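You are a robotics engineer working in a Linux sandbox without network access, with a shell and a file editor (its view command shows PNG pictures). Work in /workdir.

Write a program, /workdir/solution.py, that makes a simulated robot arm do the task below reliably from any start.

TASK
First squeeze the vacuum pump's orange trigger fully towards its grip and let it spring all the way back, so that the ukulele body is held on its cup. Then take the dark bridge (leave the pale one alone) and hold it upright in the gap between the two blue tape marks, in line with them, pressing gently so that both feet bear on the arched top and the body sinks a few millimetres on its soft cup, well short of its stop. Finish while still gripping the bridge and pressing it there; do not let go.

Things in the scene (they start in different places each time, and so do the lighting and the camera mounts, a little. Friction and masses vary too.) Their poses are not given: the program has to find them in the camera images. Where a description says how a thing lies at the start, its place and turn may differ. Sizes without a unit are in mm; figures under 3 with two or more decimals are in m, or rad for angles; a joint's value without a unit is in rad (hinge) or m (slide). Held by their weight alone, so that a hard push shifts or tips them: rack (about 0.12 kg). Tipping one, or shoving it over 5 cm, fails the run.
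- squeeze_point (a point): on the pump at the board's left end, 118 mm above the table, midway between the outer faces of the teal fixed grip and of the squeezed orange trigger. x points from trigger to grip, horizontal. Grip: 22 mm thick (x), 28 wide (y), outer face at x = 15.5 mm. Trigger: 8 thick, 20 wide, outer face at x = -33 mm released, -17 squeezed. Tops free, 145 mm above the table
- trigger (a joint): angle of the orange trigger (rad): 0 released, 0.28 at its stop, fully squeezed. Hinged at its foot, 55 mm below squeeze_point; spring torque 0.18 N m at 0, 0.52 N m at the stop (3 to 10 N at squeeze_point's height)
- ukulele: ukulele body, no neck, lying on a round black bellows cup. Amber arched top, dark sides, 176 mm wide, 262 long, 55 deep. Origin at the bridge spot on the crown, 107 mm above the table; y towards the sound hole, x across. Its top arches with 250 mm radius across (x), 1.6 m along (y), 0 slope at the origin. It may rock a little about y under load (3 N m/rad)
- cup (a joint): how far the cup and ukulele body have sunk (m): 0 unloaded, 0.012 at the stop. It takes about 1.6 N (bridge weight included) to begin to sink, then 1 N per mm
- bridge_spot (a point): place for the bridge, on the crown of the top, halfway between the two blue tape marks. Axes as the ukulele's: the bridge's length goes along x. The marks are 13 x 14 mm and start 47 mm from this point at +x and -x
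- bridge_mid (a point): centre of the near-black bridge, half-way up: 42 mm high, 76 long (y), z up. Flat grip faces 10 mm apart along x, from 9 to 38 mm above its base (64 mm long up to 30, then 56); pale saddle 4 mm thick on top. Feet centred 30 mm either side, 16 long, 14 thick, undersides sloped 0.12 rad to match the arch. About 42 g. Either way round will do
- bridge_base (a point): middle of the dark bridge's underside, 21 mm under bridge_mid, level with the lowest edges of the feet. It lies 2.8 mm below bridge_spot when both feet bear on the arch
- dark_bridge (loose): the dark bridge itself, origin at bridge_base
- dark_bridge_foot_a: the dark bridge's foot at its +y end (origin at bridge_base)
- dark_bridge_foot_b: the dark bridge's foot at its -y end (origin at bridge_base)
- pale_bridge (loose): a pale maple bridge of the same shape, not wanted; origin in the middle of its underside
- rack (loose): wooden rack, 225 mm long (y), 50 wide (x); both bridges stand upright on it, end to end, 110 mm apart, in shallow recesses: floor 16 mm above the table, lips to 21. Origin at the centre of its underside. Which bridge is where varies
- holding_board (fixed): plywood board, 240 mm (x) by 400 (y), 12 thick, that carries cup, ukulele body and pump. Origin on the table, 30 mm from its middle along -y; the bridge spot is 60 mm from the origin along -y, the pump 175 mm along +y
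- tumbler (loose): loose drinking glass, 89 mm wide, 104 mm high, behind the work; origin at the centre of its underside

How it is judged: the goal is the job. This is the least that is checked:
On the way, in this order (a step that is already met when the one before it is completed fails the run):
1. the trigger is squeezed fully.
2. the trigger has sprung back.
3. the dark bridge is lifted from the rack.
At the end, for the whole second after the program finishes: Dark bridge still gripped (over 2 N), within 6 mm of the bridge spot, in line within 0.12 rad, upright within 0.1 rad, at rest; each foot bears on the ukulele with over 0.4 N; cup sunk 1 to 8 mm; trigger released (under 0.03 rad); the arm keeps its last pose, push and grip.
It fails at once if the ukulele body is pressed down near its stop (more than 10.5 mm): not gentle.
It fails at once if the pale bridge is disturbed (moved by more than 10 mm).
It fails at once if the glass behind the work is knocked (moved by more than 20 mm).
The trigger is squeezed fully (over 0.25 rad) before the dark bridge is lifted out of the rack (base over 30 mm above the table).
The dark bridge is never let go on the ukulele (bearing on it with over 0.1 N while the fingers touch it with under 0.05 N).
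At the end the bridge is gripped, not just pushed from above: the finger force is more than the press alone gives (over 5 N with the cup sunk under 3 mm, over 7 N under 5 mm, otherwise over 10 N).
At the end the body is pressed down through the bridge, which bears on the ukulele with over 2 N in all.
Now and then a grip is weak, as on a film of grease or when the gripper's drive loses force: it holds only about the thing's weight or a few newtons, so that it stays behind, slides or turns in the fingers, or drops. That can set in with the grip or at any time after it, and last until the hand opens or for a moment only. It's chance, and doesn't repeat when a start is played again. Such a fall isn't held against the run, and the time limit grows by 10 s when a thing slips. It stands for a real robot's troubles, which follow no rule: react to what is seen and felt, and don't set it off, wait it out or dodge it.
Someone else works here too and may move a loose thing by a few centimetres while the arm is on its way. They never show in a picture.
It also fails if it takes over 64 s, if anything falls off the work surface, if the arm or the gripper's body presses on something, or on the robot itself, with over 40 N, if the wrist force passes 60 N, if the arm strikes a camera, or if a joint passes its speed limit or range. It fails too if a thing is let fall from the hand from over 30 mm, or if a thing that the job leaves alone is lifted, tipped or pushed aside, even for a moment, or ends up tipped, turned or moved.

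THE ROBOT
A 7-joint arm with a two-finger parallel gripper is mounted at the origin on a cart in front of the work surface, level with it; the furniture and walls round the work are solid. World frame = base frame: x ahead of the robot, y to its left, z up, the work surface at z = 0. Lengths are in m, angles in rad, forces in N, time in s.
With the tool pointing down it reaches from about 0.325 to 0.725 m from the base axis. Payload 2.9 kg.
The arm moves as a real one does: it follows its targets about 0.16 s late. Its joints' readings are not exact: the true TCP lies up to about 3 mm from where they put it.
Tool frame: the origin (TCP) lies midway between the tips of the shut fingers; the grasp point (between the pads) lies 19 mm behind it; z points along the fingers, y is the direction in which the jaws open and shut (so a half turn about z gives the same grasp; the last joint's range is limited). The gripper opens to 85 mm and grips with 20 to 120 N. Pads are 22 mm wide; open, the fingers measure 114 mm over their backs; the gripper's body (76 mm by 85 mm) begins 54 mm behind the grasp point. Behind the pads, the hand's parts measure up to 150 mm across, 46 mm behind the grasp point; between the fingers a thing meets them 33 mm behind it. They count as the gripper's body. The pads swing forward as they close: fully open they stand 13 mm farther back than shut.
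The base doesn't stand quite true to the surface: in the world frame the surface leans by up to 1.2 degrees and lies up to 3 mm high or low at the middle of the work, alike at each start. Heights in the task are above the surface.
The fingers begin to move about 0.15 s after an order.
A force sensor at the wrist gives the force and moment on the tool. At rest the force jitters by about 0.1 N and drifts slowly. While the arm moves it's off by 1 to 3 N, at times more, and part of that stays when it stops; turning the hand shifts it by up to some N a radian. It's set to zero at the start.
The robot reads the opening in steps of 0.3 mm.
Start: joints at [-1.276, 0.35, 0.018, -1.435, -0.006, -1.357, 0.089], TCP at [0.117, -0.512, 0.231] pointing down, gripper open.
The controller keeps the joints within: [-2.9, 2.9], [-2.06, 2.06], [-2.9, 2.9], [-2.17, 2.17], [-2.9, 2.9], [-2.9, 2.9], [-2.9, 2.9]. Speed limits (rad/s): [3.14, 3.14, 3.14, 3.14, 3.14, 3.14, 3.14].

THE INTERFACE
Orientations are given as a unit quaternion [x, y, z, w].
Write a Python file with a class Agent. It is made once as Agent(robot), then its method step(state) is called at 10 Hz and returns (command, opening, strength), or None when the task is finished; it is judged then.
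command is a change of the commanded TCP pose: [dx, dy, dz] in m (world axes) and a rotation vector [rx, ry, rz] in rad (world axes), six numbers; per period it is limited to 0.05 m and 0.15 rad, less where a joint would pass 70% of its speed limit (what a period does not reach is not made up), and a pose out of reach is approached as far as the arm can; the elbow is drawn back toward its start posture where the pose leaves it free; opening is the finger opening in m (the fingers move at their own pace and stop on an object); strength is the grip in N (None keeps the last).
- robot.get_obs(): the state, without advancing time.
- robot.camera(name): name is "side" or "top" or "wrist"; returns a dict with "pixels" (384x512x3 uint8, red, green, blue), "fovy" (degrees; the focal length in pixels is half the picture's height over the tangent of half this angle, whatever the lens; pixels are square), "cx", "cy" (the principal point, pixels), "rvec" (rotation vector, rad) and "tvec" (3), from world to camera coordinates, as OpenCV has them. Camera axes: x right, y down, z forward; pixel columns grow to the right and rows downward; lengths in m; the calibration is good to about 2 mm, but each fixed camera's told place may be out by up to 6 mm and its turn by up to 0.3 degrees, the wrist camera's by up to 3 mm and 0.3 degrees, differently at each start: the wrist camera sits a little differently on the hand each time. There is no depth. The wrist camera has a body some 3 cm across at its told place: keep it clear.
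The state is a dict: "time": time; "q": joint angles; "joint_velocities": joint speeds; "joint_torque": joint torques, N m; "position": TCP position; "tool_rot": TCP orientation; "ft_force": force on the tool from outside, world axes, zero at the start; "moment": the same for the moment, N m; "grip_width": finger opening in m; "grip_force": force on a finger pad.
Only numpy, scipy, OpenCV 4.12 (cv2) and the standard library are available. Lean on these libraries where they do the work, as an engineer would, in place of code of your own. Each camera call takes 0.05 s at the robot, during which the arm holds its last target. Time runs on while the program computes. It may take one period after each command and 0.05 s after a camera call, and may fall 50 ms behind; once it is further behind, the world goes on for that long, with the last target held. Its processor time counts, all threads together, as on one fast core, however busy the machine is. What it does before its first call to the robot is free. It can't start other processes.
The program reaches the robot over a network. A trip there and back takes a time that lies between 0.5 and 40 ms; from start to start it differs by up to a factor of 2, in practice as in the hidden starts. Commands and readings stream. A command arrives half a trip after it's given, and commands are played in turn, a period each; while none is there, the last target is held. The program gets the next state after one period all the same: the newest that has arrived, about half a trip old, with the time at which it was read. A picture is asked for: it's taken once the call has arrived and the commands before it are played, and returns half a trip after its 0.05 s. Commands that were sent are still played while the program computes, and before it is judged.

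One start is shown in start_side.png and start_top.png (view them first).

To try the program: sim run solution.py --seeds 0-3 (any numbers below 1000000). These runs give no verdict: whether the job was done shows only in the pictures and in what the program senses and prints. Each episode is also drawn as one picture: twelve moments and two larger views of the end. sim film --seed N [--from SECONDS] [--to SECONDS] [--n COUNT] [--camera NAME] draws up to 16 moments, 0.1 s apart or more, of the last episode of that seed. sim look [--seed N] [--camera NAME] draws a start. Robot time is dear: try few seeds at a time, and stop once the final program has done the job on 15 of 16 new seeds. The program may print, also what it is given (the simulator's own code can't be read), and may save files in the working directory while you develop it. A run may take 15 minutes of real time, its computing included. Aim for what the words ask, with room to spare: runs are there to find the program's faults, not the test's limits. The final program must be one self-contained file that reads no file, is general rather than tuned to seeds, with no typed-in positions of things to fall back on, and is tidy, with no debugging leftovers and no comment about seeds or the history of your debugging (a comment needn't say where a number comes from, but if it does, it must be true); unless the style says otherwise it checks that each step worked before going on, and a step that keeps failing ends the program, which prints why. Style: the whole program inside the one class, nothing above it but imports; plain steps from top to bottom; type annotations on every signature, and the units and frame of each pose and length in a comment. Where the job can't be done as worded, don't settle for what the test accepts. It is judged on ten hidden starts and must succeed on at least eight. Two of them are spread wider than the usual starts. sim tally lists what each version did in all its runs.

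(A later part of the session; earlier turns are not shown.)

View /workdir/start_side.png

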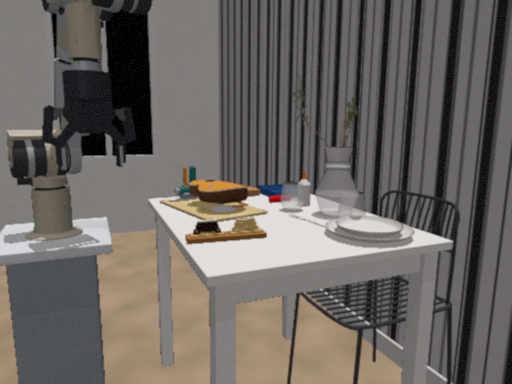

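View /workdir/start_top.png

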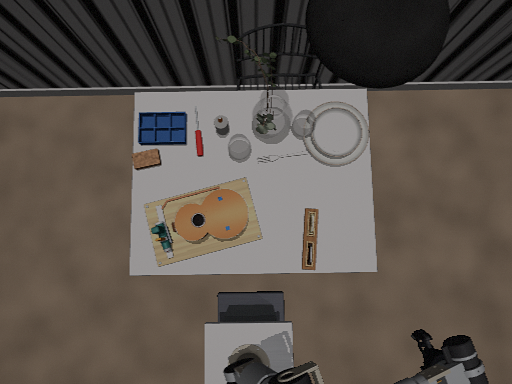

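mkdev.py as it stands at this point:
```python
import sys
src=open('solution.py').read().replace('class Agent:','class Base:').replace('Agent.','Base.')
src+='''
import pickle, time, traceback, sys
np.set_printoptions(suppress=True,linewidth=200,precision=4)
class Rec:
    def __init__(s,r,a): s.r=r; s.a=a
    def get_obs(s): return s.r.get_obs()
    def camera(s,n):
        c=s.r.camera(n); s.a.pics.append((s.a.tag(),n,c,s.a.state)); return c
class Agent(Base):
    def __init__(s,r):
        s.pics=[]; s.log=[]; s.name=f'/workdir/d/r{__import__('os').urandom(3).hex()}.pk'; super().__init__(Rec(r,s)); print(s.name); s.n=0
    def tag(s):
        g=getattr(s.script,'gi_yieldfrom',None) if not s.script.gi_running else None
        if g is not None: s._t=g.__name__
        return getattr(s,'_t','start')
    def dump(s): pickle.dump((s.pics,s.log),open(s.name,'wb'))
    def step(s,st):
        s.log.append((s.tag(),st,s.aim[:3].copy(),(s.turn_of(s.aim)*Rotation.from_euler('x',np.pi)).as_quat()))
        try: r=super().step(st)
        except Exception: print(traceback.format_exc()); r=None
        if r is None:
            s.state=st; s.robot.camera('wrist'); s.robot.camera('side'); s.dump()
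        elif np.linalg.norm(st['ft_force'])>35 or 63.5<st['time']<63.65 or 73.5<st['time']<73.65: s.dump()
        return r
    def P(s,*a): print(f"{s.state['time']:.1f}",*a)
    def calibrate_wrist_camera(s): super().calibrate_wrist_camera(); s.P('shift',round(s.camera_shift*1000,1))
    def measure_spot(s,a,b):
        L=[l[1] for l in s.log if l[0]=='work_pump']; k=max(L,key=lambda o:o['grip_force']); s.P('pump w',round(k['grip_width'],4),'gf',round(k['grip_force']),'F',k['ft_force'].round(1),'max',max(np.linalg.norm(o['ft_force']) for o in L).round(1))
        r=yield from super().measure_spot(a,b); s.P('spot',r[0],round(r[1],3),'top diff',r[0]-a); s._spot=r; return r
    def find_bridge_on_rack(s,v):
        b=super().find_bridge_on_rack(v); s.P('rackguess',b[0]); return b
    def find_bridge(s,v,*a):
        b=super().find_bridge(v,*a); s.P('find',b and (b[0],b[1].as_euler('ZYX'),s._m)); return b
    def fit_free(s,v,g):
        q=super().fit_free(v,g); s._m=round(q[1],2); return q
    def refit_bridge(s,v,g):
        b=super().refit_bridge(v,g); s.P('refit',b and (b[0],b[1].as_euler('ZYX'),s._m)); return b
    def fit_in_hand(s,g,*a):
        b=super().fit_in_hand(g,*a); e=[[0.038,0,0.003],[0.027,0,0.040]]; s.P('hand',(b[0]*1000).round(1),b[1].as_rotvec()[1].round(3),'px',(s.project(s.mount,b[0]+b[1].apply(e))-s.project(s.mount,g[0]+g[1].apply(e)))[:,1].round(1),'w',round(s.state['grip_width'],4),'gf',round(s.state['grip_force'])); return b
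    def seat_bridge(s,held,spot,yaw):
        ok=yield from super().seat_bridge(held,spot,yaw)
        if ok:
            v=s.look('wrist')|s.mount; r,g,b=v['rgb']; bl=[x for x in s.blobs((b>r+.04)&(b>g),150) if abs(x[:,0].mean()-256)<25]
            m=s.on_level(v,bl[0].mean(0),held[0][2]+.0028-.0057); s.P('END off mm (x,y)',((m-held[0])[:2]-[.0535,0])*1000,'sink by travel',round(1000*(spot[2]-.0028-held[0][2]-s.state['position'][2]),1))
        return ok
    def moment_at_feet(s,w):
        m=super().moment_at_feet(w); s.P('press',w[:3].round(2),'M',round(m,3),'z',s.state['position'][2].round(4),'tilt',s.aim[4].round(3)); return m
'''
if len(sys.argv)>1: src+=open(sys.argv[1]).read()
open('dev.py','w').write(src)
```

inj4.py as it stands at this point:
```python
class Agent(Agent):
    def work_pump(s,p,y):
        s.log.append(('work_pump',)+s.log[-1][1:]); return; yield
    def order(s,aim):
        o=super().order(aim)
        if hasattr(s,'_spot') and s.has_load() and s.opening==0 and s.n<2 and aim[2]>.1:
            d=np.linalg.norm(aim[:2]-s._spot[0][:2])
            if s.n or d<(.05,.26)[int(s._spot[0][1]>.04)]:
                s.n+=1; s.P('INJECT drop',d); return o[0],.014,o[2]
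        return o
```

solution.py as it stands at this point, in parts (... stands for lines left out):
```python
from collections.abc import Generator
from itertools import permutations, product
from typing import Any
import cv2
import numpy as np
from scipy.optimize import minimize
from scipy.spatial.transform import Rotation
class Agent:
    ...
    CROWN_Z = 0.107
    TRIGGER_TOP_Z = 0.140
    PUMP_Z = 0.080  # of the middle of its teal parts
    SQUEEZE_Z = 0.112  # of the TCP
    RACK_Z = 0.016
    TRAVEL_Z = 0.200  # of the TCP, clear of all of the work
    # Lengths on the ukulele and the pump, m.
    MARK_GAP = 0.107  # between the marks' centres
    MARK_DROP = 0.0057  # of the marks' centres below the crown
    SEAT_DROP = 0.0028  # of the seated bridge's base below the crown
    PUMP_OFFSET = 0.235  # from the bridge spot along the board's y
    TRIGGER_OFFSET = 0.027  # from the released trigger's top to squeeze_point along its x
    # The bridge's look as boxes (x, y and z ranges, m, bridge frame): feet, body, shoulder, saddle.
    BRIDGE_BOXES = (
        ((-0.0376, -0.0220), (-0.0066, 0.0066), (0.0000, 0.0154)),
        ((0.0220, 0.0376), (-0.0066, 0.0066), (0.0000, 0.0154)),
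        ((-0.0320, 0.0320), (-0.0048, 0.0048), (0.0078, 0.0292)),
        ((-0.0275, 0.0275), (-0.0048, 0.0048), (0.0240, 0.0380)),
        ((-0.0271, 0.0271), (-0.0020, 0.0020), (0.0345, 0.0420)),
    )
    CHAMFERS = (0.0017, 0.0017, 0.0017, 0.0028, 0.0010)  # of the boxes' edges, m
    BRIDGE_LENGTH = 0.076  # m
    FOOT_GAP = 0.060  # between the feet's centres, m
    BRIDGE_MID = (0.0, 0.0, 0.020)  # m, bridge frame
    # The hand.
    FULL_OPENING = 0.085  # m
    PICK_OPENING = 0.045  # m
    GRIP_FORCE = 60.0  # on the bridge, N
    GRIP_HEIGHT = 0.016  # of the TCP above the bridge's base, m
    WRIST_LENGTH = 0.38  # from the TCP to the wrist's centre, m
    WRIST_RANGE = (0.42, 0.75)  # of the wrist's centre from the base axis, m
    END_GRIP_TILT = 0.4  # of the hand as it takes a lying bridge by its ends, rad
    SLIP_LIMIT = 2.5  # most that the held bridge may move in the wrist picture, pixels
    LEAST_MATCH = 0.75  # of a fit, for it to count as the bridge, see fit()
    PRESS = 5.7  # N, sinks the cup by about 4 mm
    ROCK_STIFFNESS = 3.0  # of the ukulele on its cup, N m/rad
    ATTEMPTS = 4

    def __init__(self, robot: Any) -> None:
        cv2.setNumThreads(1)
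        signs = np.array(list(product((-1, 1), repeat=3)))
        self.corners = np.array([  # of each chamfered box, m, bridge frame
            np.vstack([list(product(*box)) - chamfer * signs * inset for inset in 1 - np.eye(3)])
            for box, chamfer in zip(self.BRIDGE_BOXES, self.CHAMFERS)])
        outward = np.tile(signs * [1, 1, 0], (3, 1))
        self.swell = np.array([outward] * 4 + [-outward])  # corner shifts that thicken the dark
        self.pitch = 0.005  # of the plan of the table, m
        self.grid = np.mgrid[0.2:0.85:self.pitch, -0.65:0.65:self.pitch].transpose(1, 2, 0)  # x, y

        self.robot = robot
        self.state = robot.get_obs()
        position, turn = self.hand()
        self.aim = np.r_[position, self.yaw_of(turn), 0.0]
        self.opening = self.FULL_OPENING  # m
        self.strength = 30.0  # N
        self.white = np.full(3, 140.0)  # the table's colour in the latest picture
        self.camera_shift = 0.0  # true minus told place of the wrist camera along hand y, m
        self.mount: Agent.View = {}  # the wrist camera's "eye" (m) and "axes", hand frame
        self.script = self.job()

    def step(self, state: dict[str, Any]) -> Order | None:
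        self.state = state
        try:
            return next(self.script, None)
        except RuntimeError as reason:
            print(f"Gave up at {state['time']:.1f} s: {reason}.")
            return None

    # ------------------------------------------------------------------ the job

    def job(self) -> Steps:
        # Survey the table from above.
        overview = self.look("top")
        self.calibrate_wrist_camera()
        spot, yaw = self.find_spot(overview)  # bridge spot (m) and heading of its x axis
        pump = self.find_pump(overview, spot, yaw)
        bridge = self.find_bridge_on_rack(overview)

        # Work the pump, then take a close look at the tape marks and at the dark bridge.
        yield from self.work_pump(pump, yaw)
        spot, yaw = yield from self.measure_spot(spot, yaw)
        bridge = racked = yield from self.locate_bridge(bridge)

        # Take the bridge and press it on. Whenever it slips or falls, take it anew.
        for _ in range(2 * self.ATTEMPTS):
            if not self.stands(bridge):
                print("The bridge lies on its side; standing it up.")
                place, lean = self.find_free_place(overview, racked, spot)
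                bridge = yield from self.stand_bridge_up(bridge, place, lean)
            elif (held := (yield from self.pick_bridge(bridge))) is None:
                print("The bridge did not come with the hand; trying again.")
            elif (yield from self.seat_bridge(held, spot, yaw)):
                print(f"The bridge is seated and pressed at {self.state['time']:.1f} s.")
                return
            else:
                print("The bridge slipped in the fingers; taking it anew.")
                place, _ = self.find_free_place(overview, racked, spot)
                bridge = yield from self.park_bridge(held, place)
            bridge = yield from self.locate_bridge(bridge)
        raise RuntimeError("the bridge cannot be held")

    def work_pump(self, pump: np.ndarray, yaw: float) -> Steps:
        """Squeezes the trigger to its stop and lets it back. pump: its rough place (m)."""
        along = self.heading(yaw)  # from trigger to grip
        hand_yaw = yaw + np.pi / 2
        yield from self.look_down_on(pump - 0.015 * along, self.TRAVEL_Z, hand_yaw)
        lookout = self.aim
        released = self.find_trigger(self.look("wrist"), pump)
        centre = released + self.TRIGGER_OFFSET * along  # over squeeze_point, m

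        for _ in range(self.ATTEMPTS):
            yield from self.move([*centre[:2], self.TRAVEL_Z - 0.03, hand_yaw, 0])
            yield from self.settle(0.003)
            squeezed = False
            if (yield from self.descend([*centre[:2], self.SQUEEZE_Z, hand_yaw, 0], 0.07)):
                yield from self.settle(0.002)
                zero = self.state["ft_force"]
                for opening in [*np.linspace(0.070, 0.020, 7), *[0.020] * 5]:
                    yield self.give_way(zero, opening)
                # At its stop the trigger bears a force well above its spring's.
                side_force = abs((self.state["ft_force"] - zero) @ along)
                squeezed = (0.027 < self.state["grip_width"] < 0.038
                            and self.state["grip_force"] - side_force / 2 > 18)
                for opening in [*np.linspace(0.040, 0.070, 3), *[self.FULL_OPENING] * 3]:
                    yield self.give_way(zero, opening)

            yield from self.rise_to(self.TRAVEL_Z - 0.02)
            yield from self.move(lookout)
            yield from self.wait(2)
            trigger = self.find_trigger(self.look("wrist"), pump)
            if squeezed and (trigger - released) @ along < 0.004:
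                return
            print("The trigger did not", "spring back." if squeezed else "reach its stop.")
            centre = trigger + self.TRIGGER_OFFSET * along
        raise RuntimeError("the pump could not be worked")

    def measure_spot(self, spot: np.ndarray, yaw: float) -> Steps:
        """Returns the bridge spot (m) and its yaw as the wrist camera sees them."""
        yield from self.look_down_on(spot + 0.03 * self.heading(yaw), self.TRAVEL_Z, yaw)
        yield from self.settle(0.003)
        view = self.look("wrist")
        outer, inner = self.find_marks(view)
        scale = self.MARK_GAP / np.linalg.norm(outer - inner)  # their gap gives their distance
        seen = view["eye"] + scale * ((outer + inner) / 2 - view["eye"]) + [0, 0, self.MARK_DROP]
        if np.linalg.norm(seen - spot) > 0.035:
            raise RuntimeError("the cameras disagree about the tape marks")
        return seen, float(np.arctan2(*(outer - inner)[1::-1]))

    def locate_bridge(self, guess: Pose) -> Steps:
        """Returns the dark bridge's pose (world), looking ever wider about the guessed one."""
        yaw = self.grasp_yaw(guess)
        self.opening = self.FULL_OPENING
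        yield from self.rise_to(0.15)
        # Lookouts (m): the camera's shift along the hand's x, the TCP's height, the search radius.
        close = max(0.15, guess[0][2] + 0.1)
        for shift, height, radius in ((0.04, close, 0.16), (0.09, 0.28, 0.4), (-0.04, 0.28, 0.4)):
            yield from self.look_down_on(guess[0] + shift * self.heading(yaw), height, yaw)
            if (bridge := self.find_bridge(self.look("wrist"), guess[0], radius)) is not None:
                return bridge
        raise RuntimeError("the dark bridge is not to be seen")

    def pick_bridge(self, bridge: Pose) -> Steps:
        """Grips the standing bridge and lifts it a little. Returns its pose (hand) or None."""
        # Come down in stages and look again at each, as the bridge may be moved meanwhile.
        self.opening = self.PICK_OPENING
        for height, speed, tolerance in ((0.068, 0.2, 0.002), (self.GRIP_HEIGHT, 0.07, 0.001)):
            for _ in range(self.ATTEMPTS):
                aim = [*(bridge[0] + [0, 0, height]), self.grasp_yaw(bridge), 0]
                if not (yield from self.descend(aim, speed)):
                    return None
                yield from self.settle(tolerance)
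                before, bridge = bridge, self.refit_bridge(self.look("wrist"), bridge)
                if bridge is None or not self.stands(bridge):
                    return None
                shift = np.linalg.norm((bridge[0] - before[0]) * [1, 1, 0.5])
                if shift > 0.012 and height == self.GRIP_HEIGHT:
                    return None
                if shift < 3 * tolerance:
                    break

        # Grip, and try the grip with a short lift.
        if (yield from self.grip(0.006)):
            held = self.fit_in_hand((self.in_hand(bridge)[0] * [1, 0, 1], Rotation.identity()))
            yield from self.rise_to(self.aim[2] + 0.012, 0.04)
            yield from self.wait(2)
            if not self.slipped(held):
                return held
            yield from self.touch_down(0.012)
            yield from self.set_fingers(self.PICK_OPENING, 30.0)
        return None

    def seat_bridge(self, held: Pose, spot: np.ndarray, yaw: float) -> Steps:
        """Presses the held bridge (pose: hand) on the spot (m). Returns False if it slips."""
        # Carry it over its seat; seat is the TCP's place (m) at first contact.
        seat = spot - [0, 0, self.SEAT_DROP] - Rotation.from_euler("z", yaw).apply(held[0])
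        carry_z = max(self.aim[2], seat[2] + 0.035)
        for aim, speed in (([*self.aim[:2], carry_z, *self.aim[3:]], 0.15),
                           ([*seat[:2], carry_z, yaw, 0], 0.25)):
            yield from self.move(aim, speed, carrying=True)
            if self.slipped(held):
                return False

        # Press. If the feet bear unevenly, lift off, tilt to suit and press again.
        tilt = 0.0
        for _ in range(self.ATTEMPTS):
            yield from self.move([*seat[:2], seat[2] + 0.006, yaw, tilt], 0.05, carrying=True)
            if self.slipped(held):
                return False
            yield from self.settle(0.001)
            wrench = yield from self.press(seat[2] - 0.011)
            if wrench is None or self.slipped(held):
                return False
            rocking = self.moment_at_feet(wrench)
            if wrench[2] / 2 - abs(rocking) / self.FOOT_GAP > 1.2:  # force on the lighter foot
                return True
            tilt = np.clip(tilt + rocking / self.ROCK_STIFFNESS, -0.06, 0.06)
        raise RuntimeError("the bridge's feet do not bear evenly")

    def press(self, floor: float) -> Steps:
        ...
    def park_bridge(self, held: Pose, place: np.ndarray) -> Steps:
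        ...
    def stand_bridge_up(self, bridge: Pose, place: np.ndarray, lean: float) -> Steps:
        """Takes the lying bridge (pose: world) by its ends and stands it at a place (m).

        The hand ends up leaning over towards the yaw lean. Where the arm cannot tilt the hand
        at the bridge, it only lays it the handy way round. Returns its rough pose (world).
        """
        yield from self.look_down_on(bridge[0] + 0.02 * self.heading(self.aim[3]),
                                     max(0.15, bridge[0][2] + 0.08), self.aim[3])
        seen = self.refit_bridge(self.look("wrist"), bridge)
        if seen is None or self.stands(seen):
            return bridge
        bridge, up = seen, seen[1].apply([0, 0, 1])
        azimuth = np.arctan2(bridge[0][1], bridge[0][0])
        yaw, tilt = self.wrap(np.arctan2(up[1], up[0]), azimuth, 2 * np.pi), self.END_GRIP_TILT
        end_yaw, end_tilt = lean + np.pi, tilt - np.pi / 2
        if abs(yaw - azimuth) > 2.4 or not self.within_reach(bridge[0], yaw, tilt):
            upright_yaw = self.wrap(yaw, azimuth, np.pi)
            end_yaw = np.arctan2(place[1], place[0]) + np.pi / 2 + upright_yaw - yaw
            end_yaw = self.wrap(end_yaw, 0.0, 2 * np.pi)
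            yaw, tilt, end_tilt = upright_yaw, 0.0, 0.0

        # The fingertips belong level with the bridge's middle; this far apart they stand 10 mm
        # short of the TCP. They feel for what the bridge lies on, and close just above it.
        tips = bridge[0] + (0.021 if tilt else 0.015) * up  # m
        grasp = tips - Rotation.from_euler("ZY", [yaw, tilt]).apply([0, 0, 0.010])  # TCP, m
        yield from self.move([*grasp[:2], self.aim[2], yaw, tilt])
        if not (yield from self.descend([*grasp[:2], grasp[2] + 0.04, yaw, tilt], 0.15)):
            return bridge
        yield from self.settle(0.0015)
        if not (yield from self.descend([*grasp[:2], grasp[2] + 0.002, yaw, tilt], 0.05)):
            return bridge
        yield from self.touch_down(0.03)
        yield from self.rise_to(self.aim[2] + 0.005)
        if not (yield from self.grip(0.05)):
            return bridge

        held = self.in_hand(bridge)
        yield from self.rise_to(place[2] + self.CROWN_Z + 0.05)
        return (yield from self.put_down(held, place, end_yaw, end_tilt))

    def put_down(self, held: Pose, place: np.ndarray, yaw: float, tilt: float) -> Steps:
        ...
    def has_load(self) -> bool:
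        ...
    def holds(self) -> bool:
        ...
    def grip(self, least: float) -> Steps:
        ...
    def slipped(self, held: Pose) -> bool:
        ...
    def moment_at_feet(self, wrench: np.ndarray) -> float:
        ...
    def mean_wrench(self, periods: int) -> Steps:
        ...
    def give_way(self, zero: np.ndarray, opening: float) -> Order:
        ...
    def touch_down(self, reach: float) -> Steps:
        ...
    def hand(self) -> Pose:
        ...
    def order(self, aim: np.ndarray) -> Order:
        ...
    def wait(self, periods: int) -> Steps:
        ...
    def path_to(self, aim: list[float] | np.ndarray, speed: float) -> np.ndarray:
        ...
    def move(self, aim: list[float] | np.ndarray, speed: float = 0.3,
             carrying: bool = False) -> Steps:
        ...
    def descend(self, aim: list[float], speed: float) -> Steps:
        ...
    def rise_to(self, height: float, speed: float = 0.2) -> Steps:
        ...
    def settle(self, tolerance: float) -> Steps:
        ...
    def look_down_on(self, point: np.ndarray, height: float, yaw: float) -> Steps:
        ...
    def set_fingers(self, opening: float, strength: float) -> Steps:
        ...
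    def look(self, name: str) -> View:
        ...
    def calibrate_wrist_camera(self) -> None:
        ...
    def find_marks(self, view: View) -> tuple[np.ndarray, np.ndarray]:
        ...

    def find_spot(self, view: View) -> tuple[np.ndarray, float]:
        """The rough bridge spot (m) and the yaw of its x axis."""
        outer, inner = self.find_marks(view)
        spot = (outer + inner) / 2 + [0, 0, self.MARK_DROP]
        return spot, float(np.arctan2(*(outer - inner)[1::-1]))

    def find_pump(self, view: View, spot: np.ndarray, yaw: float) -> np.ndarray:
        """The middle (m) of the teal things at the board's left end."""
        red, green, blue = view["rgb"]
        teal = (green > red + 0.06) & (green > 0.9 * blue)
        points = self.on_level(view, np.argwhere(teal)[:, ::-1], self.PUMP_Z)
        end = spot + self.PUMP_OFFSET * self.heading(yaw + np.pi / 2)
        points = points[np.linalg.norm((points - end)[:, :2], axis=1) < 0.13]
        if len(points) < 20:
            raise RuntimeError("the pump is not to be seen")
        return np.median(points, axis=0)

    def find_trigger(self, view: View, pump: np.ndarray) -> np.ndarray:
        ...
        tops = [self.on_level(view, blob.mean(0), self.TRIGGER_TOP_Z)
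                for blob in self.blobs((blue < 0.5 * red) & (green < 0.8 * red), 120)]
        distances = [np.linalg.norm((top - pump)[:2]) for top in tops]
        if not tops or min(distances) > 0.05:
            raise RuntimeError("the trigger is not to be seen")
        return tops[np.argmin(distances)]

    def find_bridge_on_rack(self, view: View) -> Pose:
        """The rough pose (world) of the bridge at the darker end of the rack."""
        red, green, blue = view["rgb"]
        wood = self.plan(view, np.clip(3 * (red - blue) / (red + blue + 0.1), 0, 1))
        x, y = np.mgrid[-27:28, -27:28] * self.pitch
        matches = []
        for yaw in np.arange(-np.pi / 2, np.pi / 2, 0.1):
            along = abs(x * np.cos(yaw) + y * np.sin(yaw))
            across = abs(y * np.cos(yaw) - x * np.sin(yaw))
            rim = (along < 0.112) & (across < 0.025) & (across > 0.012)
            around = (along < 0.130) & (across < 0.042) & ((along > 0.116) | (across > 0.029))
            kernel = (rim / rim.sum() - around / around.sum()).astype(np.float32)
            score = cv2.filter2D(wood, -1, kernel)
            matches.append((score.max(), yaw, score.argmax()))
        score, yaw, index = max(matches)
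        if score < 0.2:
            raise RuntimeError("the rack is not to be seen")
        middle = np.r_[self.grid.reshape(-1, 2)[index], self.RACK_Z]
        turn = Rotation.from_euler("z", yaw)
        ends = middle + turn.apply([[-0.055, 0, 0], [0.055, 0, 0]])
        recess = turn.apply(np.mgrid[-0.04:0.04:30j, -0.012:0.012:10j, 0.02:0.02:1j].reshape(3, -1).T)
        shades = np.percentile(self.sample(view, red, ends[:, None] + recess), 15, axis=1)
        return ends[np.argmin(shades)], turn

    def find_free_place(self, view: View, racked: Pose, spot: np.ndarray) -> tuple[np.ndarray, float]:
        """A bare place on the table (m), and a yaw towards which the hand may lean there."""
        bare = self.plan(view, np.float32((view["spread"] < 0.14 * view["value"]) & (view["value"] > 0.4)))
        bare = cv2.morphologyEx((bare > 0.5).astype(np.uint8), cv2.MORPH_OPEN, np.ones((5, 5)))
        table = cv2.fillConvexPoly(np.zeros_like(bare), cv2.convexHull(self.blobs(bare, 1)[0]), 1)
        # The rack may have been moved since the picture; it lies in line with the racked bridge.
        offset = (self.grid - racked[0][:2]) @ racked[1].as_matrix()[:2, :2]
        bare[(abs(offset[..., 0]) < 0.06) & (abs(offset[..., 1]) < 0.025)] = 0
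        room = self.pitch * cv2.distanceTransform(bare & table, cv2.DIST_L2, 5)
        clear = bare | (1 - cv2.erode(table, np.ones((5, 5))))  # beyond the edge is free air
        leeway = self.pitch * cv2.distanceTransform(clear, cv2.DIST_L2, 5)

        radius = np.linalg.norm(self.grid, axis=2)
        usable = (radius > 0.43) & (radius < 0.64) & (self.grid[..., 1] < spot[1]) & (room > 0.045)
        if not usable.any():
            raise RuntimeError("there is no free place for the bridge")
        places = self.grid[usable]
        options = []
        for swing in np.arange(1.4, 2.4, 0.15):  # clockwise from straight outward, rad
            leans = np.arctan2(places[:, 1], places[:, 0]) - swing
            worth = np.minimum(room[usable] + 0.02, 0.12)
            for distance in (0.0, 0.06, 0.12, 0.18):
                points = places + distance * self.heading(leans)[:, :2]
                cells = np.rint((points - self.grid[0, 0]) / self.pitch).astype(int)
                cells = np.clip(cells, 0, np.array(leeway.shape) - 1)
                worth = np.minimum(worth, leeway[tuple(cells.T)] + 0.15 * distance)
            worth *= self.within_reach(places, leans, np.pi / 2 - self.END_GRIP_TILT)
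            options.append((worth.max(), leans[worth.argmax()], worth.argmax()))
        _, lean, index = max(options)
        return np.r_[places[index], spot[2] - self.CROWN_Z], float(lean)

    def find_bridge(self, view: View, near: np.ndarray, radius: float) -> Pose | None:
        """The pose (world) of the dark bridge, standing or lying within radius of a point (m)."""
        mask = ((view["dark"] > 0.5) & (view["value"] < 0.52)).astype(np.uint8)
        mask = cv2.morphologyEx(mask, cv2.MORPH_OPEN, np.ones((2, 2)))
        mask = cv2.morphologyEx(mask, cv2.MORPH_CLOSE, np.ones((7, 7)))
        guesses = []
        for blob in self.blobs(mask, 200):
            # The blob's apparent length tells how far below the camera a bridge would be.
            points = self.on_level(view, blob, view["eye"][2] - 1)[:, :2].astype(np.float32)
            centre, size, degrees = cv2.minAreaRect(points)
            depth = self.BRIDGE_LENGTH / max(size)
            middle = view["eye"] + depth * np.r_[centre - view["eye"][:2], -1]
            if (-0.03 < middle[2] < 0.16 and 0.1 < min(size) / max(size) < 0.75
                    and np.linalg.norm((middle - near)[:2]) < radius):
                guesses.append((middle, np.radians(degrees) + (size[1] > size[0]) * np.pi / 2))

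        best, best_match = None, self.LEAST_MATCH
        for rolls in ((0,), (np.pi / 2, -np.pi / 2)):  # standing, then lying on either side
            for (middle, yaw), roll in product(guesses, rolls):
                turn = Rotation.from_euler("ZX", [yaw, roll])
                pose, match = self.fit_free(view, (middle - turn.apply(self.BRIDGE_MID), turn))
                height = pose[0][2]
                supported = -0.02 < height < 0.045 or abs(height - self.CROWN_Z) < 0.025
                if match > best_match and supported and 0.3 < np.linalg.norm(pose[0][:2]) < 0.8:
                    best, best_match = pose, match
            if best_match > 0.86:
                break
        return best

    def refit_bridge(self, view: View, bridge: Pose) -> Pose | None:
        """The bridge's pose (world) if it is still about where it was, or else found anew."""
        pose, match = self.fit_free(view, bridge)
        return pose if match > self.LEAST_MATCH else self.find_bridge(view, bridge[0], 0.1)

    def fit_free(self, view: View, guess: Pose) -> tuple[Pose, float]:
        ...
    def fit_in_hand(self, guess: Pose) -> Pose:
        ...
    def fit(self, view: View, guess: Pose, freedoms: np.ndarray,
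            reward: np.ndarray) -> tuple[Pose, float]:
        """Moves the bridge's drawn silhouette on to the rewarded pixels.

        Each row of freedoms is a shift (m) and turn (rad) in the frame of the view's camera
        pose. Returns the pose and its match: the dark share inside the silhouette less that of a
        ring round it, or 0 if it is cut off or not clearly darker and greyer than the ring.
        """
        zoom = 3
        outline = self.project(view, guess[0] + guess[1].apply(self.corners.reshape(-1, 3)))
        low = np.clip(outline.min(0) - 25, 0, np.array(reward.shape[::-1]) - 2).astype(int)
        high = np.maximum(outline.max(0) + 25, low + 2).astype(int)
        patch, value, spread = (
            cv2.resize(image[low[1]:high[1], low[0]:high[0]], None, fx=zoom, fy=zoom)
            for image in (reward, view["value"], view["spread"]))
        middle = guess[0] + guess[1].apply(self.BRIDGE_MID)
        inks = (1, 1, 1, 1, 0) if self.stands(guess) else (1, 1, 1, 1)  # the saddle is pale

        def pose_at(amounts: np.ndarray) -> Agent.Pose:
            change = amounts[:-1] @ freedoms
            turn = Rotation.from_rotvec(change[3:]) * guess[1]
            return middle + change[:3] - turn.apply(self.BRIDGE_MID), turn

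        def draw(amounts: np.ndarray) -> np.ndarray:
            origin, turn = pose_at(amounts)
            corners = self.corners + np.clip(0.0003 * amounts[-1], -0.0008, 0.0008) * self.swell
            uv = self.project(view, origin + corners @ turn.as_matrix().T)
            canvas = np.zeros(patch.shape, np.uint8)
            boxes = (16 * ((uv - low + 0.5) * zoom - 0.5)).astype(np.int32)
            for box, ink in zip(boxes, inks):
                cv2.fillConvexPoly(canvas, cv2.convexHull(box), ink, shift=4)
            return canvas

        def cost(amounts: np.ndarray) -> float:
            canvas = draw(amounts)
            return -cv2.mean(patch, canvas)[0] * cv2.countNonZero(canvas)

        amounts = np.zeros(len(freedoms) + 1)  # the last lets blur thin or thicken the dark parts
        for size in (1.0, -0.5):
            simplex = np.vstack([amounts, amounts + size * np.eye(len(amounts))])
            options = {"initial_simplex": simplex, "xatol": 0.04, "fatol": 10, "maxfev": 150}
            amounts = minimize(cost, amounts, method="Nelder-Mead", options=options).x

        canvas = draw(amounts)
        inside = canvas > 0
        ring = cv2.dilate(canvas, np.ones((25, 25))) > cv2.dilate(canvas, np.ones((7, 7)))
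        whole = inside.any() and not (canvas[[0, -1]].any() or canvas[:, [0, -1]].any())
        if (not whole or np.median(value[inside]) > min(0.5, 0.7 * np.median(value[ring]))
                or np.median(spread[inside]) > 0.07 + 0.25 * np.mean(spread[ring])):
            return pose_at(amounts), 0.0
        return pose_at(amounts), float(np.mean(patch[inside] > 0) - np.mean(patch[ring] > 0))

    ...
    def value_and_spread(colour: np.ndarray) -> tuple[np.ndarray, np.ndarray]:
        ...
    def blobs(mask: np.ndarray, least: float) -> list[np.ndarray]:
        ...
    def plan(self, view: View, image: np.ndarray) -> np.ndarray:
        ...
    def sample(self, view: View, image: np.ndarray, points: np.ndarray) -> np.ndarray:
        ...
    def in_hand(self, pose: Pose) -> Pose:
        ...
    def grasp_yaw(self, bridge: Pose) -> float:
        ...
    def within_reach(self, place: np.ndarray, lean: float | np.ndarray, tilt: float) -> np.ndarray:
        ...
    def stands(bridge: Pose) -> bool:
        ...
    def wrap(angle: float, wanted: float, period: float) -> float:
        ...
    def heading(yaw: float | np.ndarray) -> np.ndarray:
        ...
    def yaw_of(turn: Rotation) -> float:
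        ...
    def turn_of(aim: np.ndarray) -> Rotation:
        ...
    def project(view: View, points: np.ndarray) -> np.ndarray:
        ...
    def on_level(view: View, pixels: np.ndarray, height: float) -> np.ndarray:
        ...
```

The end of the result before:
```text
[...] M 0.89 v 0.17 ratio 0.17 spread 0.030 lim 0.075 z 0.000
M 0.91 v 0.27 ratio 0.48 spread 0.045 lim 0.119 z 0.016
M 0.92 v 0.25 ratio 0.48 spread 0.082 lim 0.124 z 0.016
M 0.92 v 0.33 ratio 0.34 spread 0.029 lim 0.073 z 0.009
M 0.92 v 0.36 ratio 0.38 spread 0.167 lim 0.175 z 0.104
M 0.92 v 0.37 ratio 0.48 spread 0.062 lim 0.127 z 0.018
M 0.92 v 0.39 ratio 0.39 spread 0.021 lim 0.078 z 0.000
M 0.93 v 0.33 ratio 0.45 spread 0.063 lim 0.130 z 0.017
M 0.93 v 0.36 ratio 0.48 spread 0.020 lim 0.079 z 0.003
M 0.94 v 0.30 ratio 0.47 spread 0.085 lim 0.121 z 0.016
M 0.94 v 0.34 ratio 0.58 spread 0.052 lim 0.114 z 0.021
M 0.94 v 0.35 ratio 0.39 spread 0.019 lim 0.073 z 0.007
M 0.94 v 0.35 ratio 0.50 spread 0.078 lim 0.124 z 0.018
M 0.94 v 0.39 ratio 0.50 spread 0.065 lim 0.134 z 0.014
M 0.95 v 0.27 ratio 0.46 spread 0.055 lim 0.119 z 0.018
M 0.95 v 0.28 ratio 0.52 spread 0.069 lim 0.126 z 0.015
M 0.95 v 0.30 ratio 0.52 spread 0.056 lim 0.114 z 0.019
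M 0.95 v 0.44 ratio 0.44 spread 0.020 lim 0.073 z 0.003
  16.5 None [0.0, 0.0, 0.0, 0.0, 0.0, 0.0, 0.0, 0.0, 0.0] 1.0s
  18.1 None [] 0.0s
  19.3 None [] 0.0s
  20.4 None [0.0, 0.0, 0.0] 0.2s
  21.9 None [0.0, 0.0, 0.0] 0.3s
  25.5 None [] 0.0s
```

```bash
cd /workdir; python3 - <<'E'
s=open('solution.py').read()
def rep(a,b,n=1):
    global s
    assert s.count(a)==n,a
    s=s.replace(a,b)
rep("0.07 + 0.25 * np.mean","0.09 + 0.25 * np.mean")
rep("LEAST_MATCH = 0.75","LEAST_MATCH = 0.78")
rep("    SEAT_DROP =","    ARCH_RADIUS = 0.25  # of the top, across\n    SEAT_DROP =")
rep("    FOOT_GAP =","    BRIDGE_GAP = 0.110  # between the two bridges on the rack, m\n    FOOT_GAP =")
rep('''        self.script = self.job()
''','''        self.spot = np.full(3, np.nan)  # the bridge spot, m
        self.spot_yaw = np.nan  # of its x axis
        self.pale = np.full(3, np.inf)  # the pale bridge's base once it is known, m
        self.script = self.job()
''')
a=s.index("        spot, yaw = self.find_spot(overview)"); b=s.index("    def work_pump")
s=s[:a]+'''        self.spot, self.spot_yaw = self.find_spot(overview)
        pump = self.find_pump(overview)
        rack, bridge = self.find_rack(overview)

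        # Work the pump, then take a close look at the tape marks and at the dark bridge.
        yield from self.work_pump(pump)
        self.spot, self.spot_yaw = yield from self.measure_spot()
        bridge = yield from self.locate_bridge(bridge)
        along = bridge[1].apply([1, 0, 0])
        self.pale = bridge[0] + self.BRIDGE_GAP * along * np.sign((rack - bridge[0]) @ along)
        place, lean = self.find_free_place(overview, bridge[0])

        # Take the bridge and press it on. Whenever it slips or falls, take it anew.
        for _ in range(2 * self.ATTEMPTS):
            if not self.stands(bridge):
                print("The bridge lies on its side; standing it up.")
                bridge = yield from self.stand_bridge_up(bridge, place, lean)
            elif (held := (yield from self.pick_bridge(bridge))) is None:
                print("The bridge did not come with the hand; trying again.")
            elif (yield from self.seat_bridge(held)):
                print(f"The bridge is seated and pressed at {self.state['time']:.1f} s.")
                return
            else:
                print("The bridge slipped in the fingers; taking it anew.")
                bridge = yield from self.park_bridge(held, place)
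            bridge = yield from self.locate_bridge(bridge)
        raise RuntimeError("the bridge cannot be held")

'''+s[b:]
rep("def work_pump(self, pump: np.ndarray, yaw: float)","def work_pump(self, pump: np.ndarray)")
rep('''        along = self.heading(yaw)  # from trigger to grip
        hand_yaw = yaw + np.pi / 2''','''        along = self.heading(self.spot_yaw)  # from trigger to grip
        hand_yaw = self.spot_yaw + np.pi / 2''')
rep("def measure_spot(self, spot: np.ndarray, yaw: float)","def measure_spot(self)")
rep('''        yield from self.look_down_on(spot + 0.03 * self.heading(yaw), self.TRAVEL_Z, yaw)
''','''        yaw = self.spot_yaw
        yield from self.look_down_on(self.spot + 0.03 * self.heading(yaw), self.TRAVEL_Z, yaw)
''')
rep("np.linalg.norm(seen - spot)","np.linalg.norm(seen - self.spot)")
a=s.index("        yaw = self.grasp_yaw(guess)\n"); b=s.index("    def pick_bridge")
s=s[:a]+'''        self.opening = self.FULL_OPENING
        yield from self.rise_to(0.15)
        # Lookouts (m): the camera's shift along the hand's x, the TCP's height, the search radius.
        for shift, height, radius in ((0.04, 0.15, 0.16), (0.09, 0.28, 0.4), (-0.04, 0.28, 0.4)):
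            view = yield from self.view_bridge(guess, shift, height)
            bridge = self.find_bridge(view, guess[0], radius)
            if bridge is not None and (height > 0.15 or np.linalg.norm(bridge[0] - guess[0]) > 0.05):
                bridge = self.refit_bridge((yield from self.view_bridge(bridge, 0.04, 0.15)), bridge)
            if bridge is not None:
                return bridge
        raise RuntimeError("the dark bridge is not to be seen")

    def view_bridge(self, bridge: Pose, shift: float, height: float) -> Steps:
        """Returns a picture from over the bridge (pose: world), shifted (m) along the hand's x."""
        yaw = self.grasp_yaw(bridge) if self.stands(bridge) else self.wrap(self.aim[3], 0.0, np.pi)
        height = max(height, bridge[0][2] + 0.1)  # of the TCP, m
        yield from self.look_down_on(bridge[0] + shift * self.heading(yaw), height, yaw)
        return self.look("wrist")

'''+s[b:]
rep('''                aim = [*(bridge[0] + [0, 0, height]), self.grasp_yaw(bridge), 0]
''','''                yaw, up = self.grasp_yaw(bridge), bridge[1].apply([0, 0, 1])
                aim = [*(bridge[0] + height * up), yaw, np.arcsin(up @ self.heading(yaw))]
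''')
rep('''held: Pose, spot: np.ndarray, yaw: float) -> Steps:
        """Presses the held bridge (pose: hand) on the spot (m). Returns False if it slips."""
''','''held: Pose) -> Steps:
        """Presses the held bridge (pose: hand) on its spot. Returns False if it slips."""
        yaw, askew = self.spot_yaw, held[1].as_rotvec()[1]
        level = -askew if abs(askew) > 0.04 else 0.0  # the hand's tilt that levels the bridge

''')
rep('''        seat = spot - [0, 0, self.SEAT_DROP] - Rotation.from_euler("z", yaw).apply(held[0])
''','''        to_base = Rotation.from_euler("ZY", [yaw, level]).apply(held[0])
        seat = self.spot - [0, 0, self.SEAT_DROP] - to_base
''')
rep("([*seat[:2], carry_z, yaw, 0], 0.25)","([*seat[:2], carry_z, yaw, level], 0.25)")
rep("        tilt = 0.0\n        for _","        tilt = level\n        for _")
rep("self.ROCK_STIFFNESS, -0.06, 0.06)","self.ROCK_STIFFNESS, level - 0.06, level + 0.06)")
a=s.index("        yield from self.look_down_on(bridge[0] + 0.02"); b=s.index("        azimuth =")
s=s[:a]+"        up = bridge[1].apply([0, 0, 1])\n"+s[b:]
rep("view: View, spot: np.ndarray, yaw: float) -> np.ndarray:","view: View) -> np.ndarray:")
rep("end = spot + self.PUMP_OFFSET * self.heading(yaw + np.pi / 2)","end = self.spot + self.PUMP_OFFSET * self.heading(self.spot_yaw + np.pi / 2)")
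rep('''    def find_bridge_on_rack(self, view: View) -> Pose:
        """The rough pose (world) of the bridge at the darker end of the rack."""''','''    def find_rack(self, view: View) -> tuple[np.ndarray, Pose]:
        """The rack's middle (m), and the rough pose (world) of the bridge at its darker end."""''')
rep("turn.apply([[-0.055, 0, 0], [0.055, 0, 0]])","np.outer([-0.5, 0.5], self.BRIDGE_GAP * self.heading(yaw))")
rep("return ends[np.argmin(shades)], turn","return middle, (ends[np.argmin(shades)], turn)")
a=s.index("    def find_free_place"); b=s.index("        room = ")
s=s[:a]+'''    def find_free_place(self, view: View, dark: np.ndarray) -> tuple[np.ndarray, float]:
        """A bare place on the table (m), and a yaw towards which the hand may lean there.

        The rack may have been moved since the picture; dark is where its dark bridge is now (m).
        """
        grey = (view["spread"] < 0.14 * view["value"]) & (view["value"] > 0.4)
        bare = (self.plan(view, grey.astype(np.float32)) > 0.5).astype(np.uint8)
        bare = cv2.morphologyEx(bare, cv2.MORPH_OPEN, np.ones((5, 5)))
        table = cv2.fillConvexPoly(np.zeros_like(bare), cv2.convexHull(self.blobs(bare, 1)[0]), 1)
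        for share in np.linspace(-0.3, 1.3, 9):
            on_rack = dark + share * (self.pale - dark)
            bare[np.linalg.norm(self.grid - on_rack[:2], axis=2) < 0.027] = 0
'''+s[b:]
rep("(self.grid[..., 1] < spot[1]) & (room > 0.045)\n        if not usable.any():\n            raise RuntimeError(\"there is no free place for the bridge\")\n","(self.grid[..., 1] < self.spot[1])\n        usable &= room >= min(0.045, room[usable].max())\n")
rep("spot[2] - self.CROWN_Z]","self.spot[2] - self.CROWN_Z]")
rep('''                turn = Rotation.from_euler("ZX", [yaw, roll])
''','''                turn = self.slope_at(middle) * Rotation.from_euler("ZX", [yaw, roll])
''')
rep('''                height = pose[0][2]
                supported = -0.02 < height < 0.045 or abs(height - self.CROWN_Z) < 0.025
                if match > best_match and supported and 0.3 < np.linalg.norm(pose[0][:2]) < 0.8:
''','''                if match > best_match and self.plausible(pose[0]):
''')
rep('''        return pose if match > self.LEAST_MATCH else self.find_bridge(view, bridge[0], 0.1)
''','''        if match > self.LEAST_MATCH and self.plausible(pose[0]):
            return pose
        return self.find_bridge(view, bridge[0], 0.1)

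    def plausible(self, base: np.ndarray) -> bool:
        """Whether the dark bridge's base (m) can rest here: supported, in reach, off the pale one."""
        supported = -0.02 < base[2] < 0.045 or abs(base[2] - self.spot[2]) < 0.025
        return bool(supported and 0.3 < np.linalg.norm(base[:2]) < 0.8
                    and np.linalg.norm((base - self.pale)[:2]) > 0.045)

    def slope_at(self, point: np.ndarray) -> Rotation:
        """The lean of what lies under a point (m): the arched top's if that high, else none."""
        across = (point - self.spot) @ self.heading(self.spot_yaw)
        slope = across / self.ARCH_RADIUS if point[2] > 0.075 and abs(across) < 0.09 else 0.0
        return Rotation.from_rotvec(slope * self.heading(self.spot_yaw + np.pi / 2))
''')
open('solution.py','w').write(s)
s=open('mkdev.py').read()
s=s.replace("def measure_spot(s,a,b):","def measure_spot(s):\n        a=s.spot").replace("super().measure_spot(a,b)","super().measure_spot()")
s=s.replace("def find_bridge_on_rack(s,v):\n        b=super().find_bridge_on_rack(v); s.P('rackguess',b[0])","def find_rack(s,v):\n        b=super().find_rack(v); s.P('rackguess',b[1][0])")
s=s.replace("def seat_bridge(s,held,spot,yaw):\n        ok=yield from super().seat_bridge(held,spot,yaw)","def seat_bridge(s,held):\n        spot=s.spot; ok=yield from super().seat_bridge(held)")
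open('mkdev.py','w').write(s)
E
sed -i 's/def work_pump(s,p,y)/def work_pump(s,p)/' inj*.py; python3 mkdev.py inj4.py; sim run dev.py --seeds 16,15,18,24 | grep -v ' hand \| pump \|shift\|peaks'
```

```text
seed 16: ran (25.4 s, 0.72 s of it while the program computed)
  printed:
    /workdir/d/r9985fb.pk
    0.6 rackguess [ 0.567  -0.2922  0.016 ]
    5.5 spot [ 0.578  -0.0979  0.1077] -0.099 top diff [0.0017 0.0059 0.0007]
    7.0 find (array([ 0.5716, -0.2917,  0.0168]), array([0.2993, 0.    , 0.    ]), 0.92)
    8.1 refit (array([ 0.5703, -0.2916,  0.0143]), array([0.295, 0.   , 0.   ]), 0.92)
    9.6 refit (array([ 0.57  , -0.2919,  0.0138]), array([0.2951, 0.    , 0.    ]), 0.93)
    13.1 INJECT drop 0.04970852022775038
    13.2 INJECT drop 0.024954358825217557
    The bridge slipped in the fingers; taking it anew.
    The bridge fell.
    14.9 find (array([ 0.579 , -0.142 ,  0.1027]), array([ 2.9921, -0.0184,  0.001 ]), 0.93)
    16.1 refit (array([ 0.5791, -0.1414,  0.1022]), array([ 2.9866, -0.0184,  0.001 ]), 0.95)
    17.5 refit (array([ 0.5794, -0.1417,  0.1026]), array([ 2.9845, -0.0184,  0.001 ]), 0.93)
    23.8 press [ 0.25 -0.41  5.28] M 0.035 z 0.1146 tilt 0.0
    23.8 END off mm (x,y) [0.0423 0.5482] sink by travel 3.5
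    The bridge is seated and pressed at 23.8 s.
seed 15: ran (48.93 s, 0.92 s of it while the program computed)
  printed:
    /workdir/d/r3d731c.pk
    0.7 rackguess [ 0.4    -0.2516  0.016 ]
    5.7 spot [ 0.5307 -0.0216  0.1096] -0.284 top diff [ 0.0006 -0.0011  0.0026]
    7.4 find (array([ 0.4004, -0.2555,  0.0213]), array([0.0152, 0.    , 0.    ]), 0.91)
    8.5 refit (array([ 0.3991, -0.2558,  0.0167]), array([0.0136, 0.    , 0.    ]), 0.92)
    9.9 refit (array([ 0.3997, -0.2564,  0.019 ]), array([0.0103, 0.    , 0.    ]), 0.92)
    13.7 INJECT drop 0.038876001168176154
    13.8 INJECT drop 0.018665366034918467
    The bridge slipped in the fingers; taking it anew.
    The bridge fell.
    15.7 find (array([ 0.5137, -0.0351,  0.1095]), array([2.8979, 0.0495, 1.5726]), 0.57)
    The bridge lies on its side; standing it up.
    35.3 find (array([ 0.4451, -0.3847,  0.0025]), array([2.587, 0.   , 0.   ]), 0.91)
    36.4 refit (array([ 0.4449, -0.3849,  0.0019]), array([2.5862, 0.    , 0.    ]), 0.94)
    37.8 refit (array([ 0.4446, -0.3851,  0.0012]), array([2.5876, 0.    , 0.    ]), 0.94)
    47.4 press [-0.2   0.33  5.6 ] M -0.022 z 0.1172 tilt 0.0
    47.4 END off mm (x,y) [-0.2121 -0.9386] sink by travel 5.7
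    The bridge is seated and pressed at 47.4 s.
seed 18: ran (52.24 s, 1.62 s of it while the program computed)
  printed:
    /workdir/d/rf1d3c7.pk
    1.0 rackguess [ 0.4064 -0.3175  0.016 ]
    6.2 spot [0.5334 0.0162 0.1099] -0.264 top diff [-0.0038 -0.0029  0.0029]
    8.2 find (array([ 0.4052, -0.3239,  0.02  ]), array([0.1855, 0.    , 0.    ]), 0.95)
    9.3 refit (array([ 0.4043, -0.3237,  0.0189]), array([0.1832, 0.    , 0.    ]), 0.95)
    10.9 refit (array([ 0.4039, -0.324 ,  0.0187]), array([0.1829, 0.    , 0.    ]), 0.94)
    15.0 INJECT drop 0.04908776484715768
    15.1 INJECT drop 0.027809701828961766
    The bridge slipped in the fingers; taking it anew.
    The bridge fell.
    17.0 find (array([ 0.5141, -0.0169,  0.1071]), array([2.9207, 0.0388, 1.5722]), 0.57)
    The bridge lies on its side; standing it up.
    36.6 find (array([ 0.4015, -0.1489,  0.0078]), array([2.3434, 0.    , 0.    ]), 0.92)
    39.8 refit (array([ 0.4024, -0.148 ,  0.0067]), array([2.3487, 0.    , 0.    ]), 0.96)
    43.1 refit (array([ 0.4023, -0.1488,  0.0072]), array([2.3447, 0.    , 0.    ]), 0.96)
    50.7 press [-0.43  0.31  5.38] M 0.006 z 0.1194 tilt 0.0
    50.7 END off mm (x,y) [0.9794 0.004 ] sink by travel 2.0
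    The bridge is seated and pressed at 50.7 s.
seed 24: ran (26.47 s, 0.49 s of it while the program computed)
  printed:
    /workdir/d/r227994.pk
    0.2 rackguess [ 0.505  -0.3434  0.016 ]
    5.2 spot [ 0.5369 -0.0508  0.106 ] -0.004 top diff [ 0.0082 -0.0065 -0.001 ]
    7.0 find (array([ 0.5121, -0.3544,  0.0129]), array([0.0256, 0.    , 0.    ]), 0.9)
    8.2 refit (array([ 0.5107, -0.3543,  0.0111]), array([0.0227, 0.    , 0.    ]), 0.92)
    9.6 refit (array([ 0.5108, -0.3548,  0.0128]), array([0.0275, 0.    , 0.    ]), 0.93)
    13.6 INJECT drop 0.03158207767282221
    13.7 INJECT drop 0.014911607721756603
    The bridge slipped in the fingers; taking it anew.
    The bridge fell.
    15.4 find (array([ 0.5331, -0.079 ,  0.0999]), array([ 0.0324, -0.0171, -0.0007]), 0.0)
    16.7 refit (array([ 0.5325, -0.0788,  0.0983]), array([ 0.0265, -0.0171, -0.0007]), 0.9)
    18.1 refit (array([ 0.5325, -0.0794,  0.0997]), array([ 0.0243, -0.0171, -0.0007]), 0.92)
    24.9 press [-1.2   0.37  5.71] M 0.005 z 0.1099 tilt 0.0
    24.9 END off mm (x,y) [-0.4208 -1.3394] sink by travel 6.1
    The bridge is seated and pressed at 24.9 s.
seed 15 drawn, picture: /workdir/pics/film_26_15.png
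seed 16 drawn, picture: /workdir/pics/film_26_16.png
seed 18 drawn, picture: /workdir/pics/film_26_18.png
seed 24 drawn, picture: /workdir/pics/film_26_24.png
4 run
```

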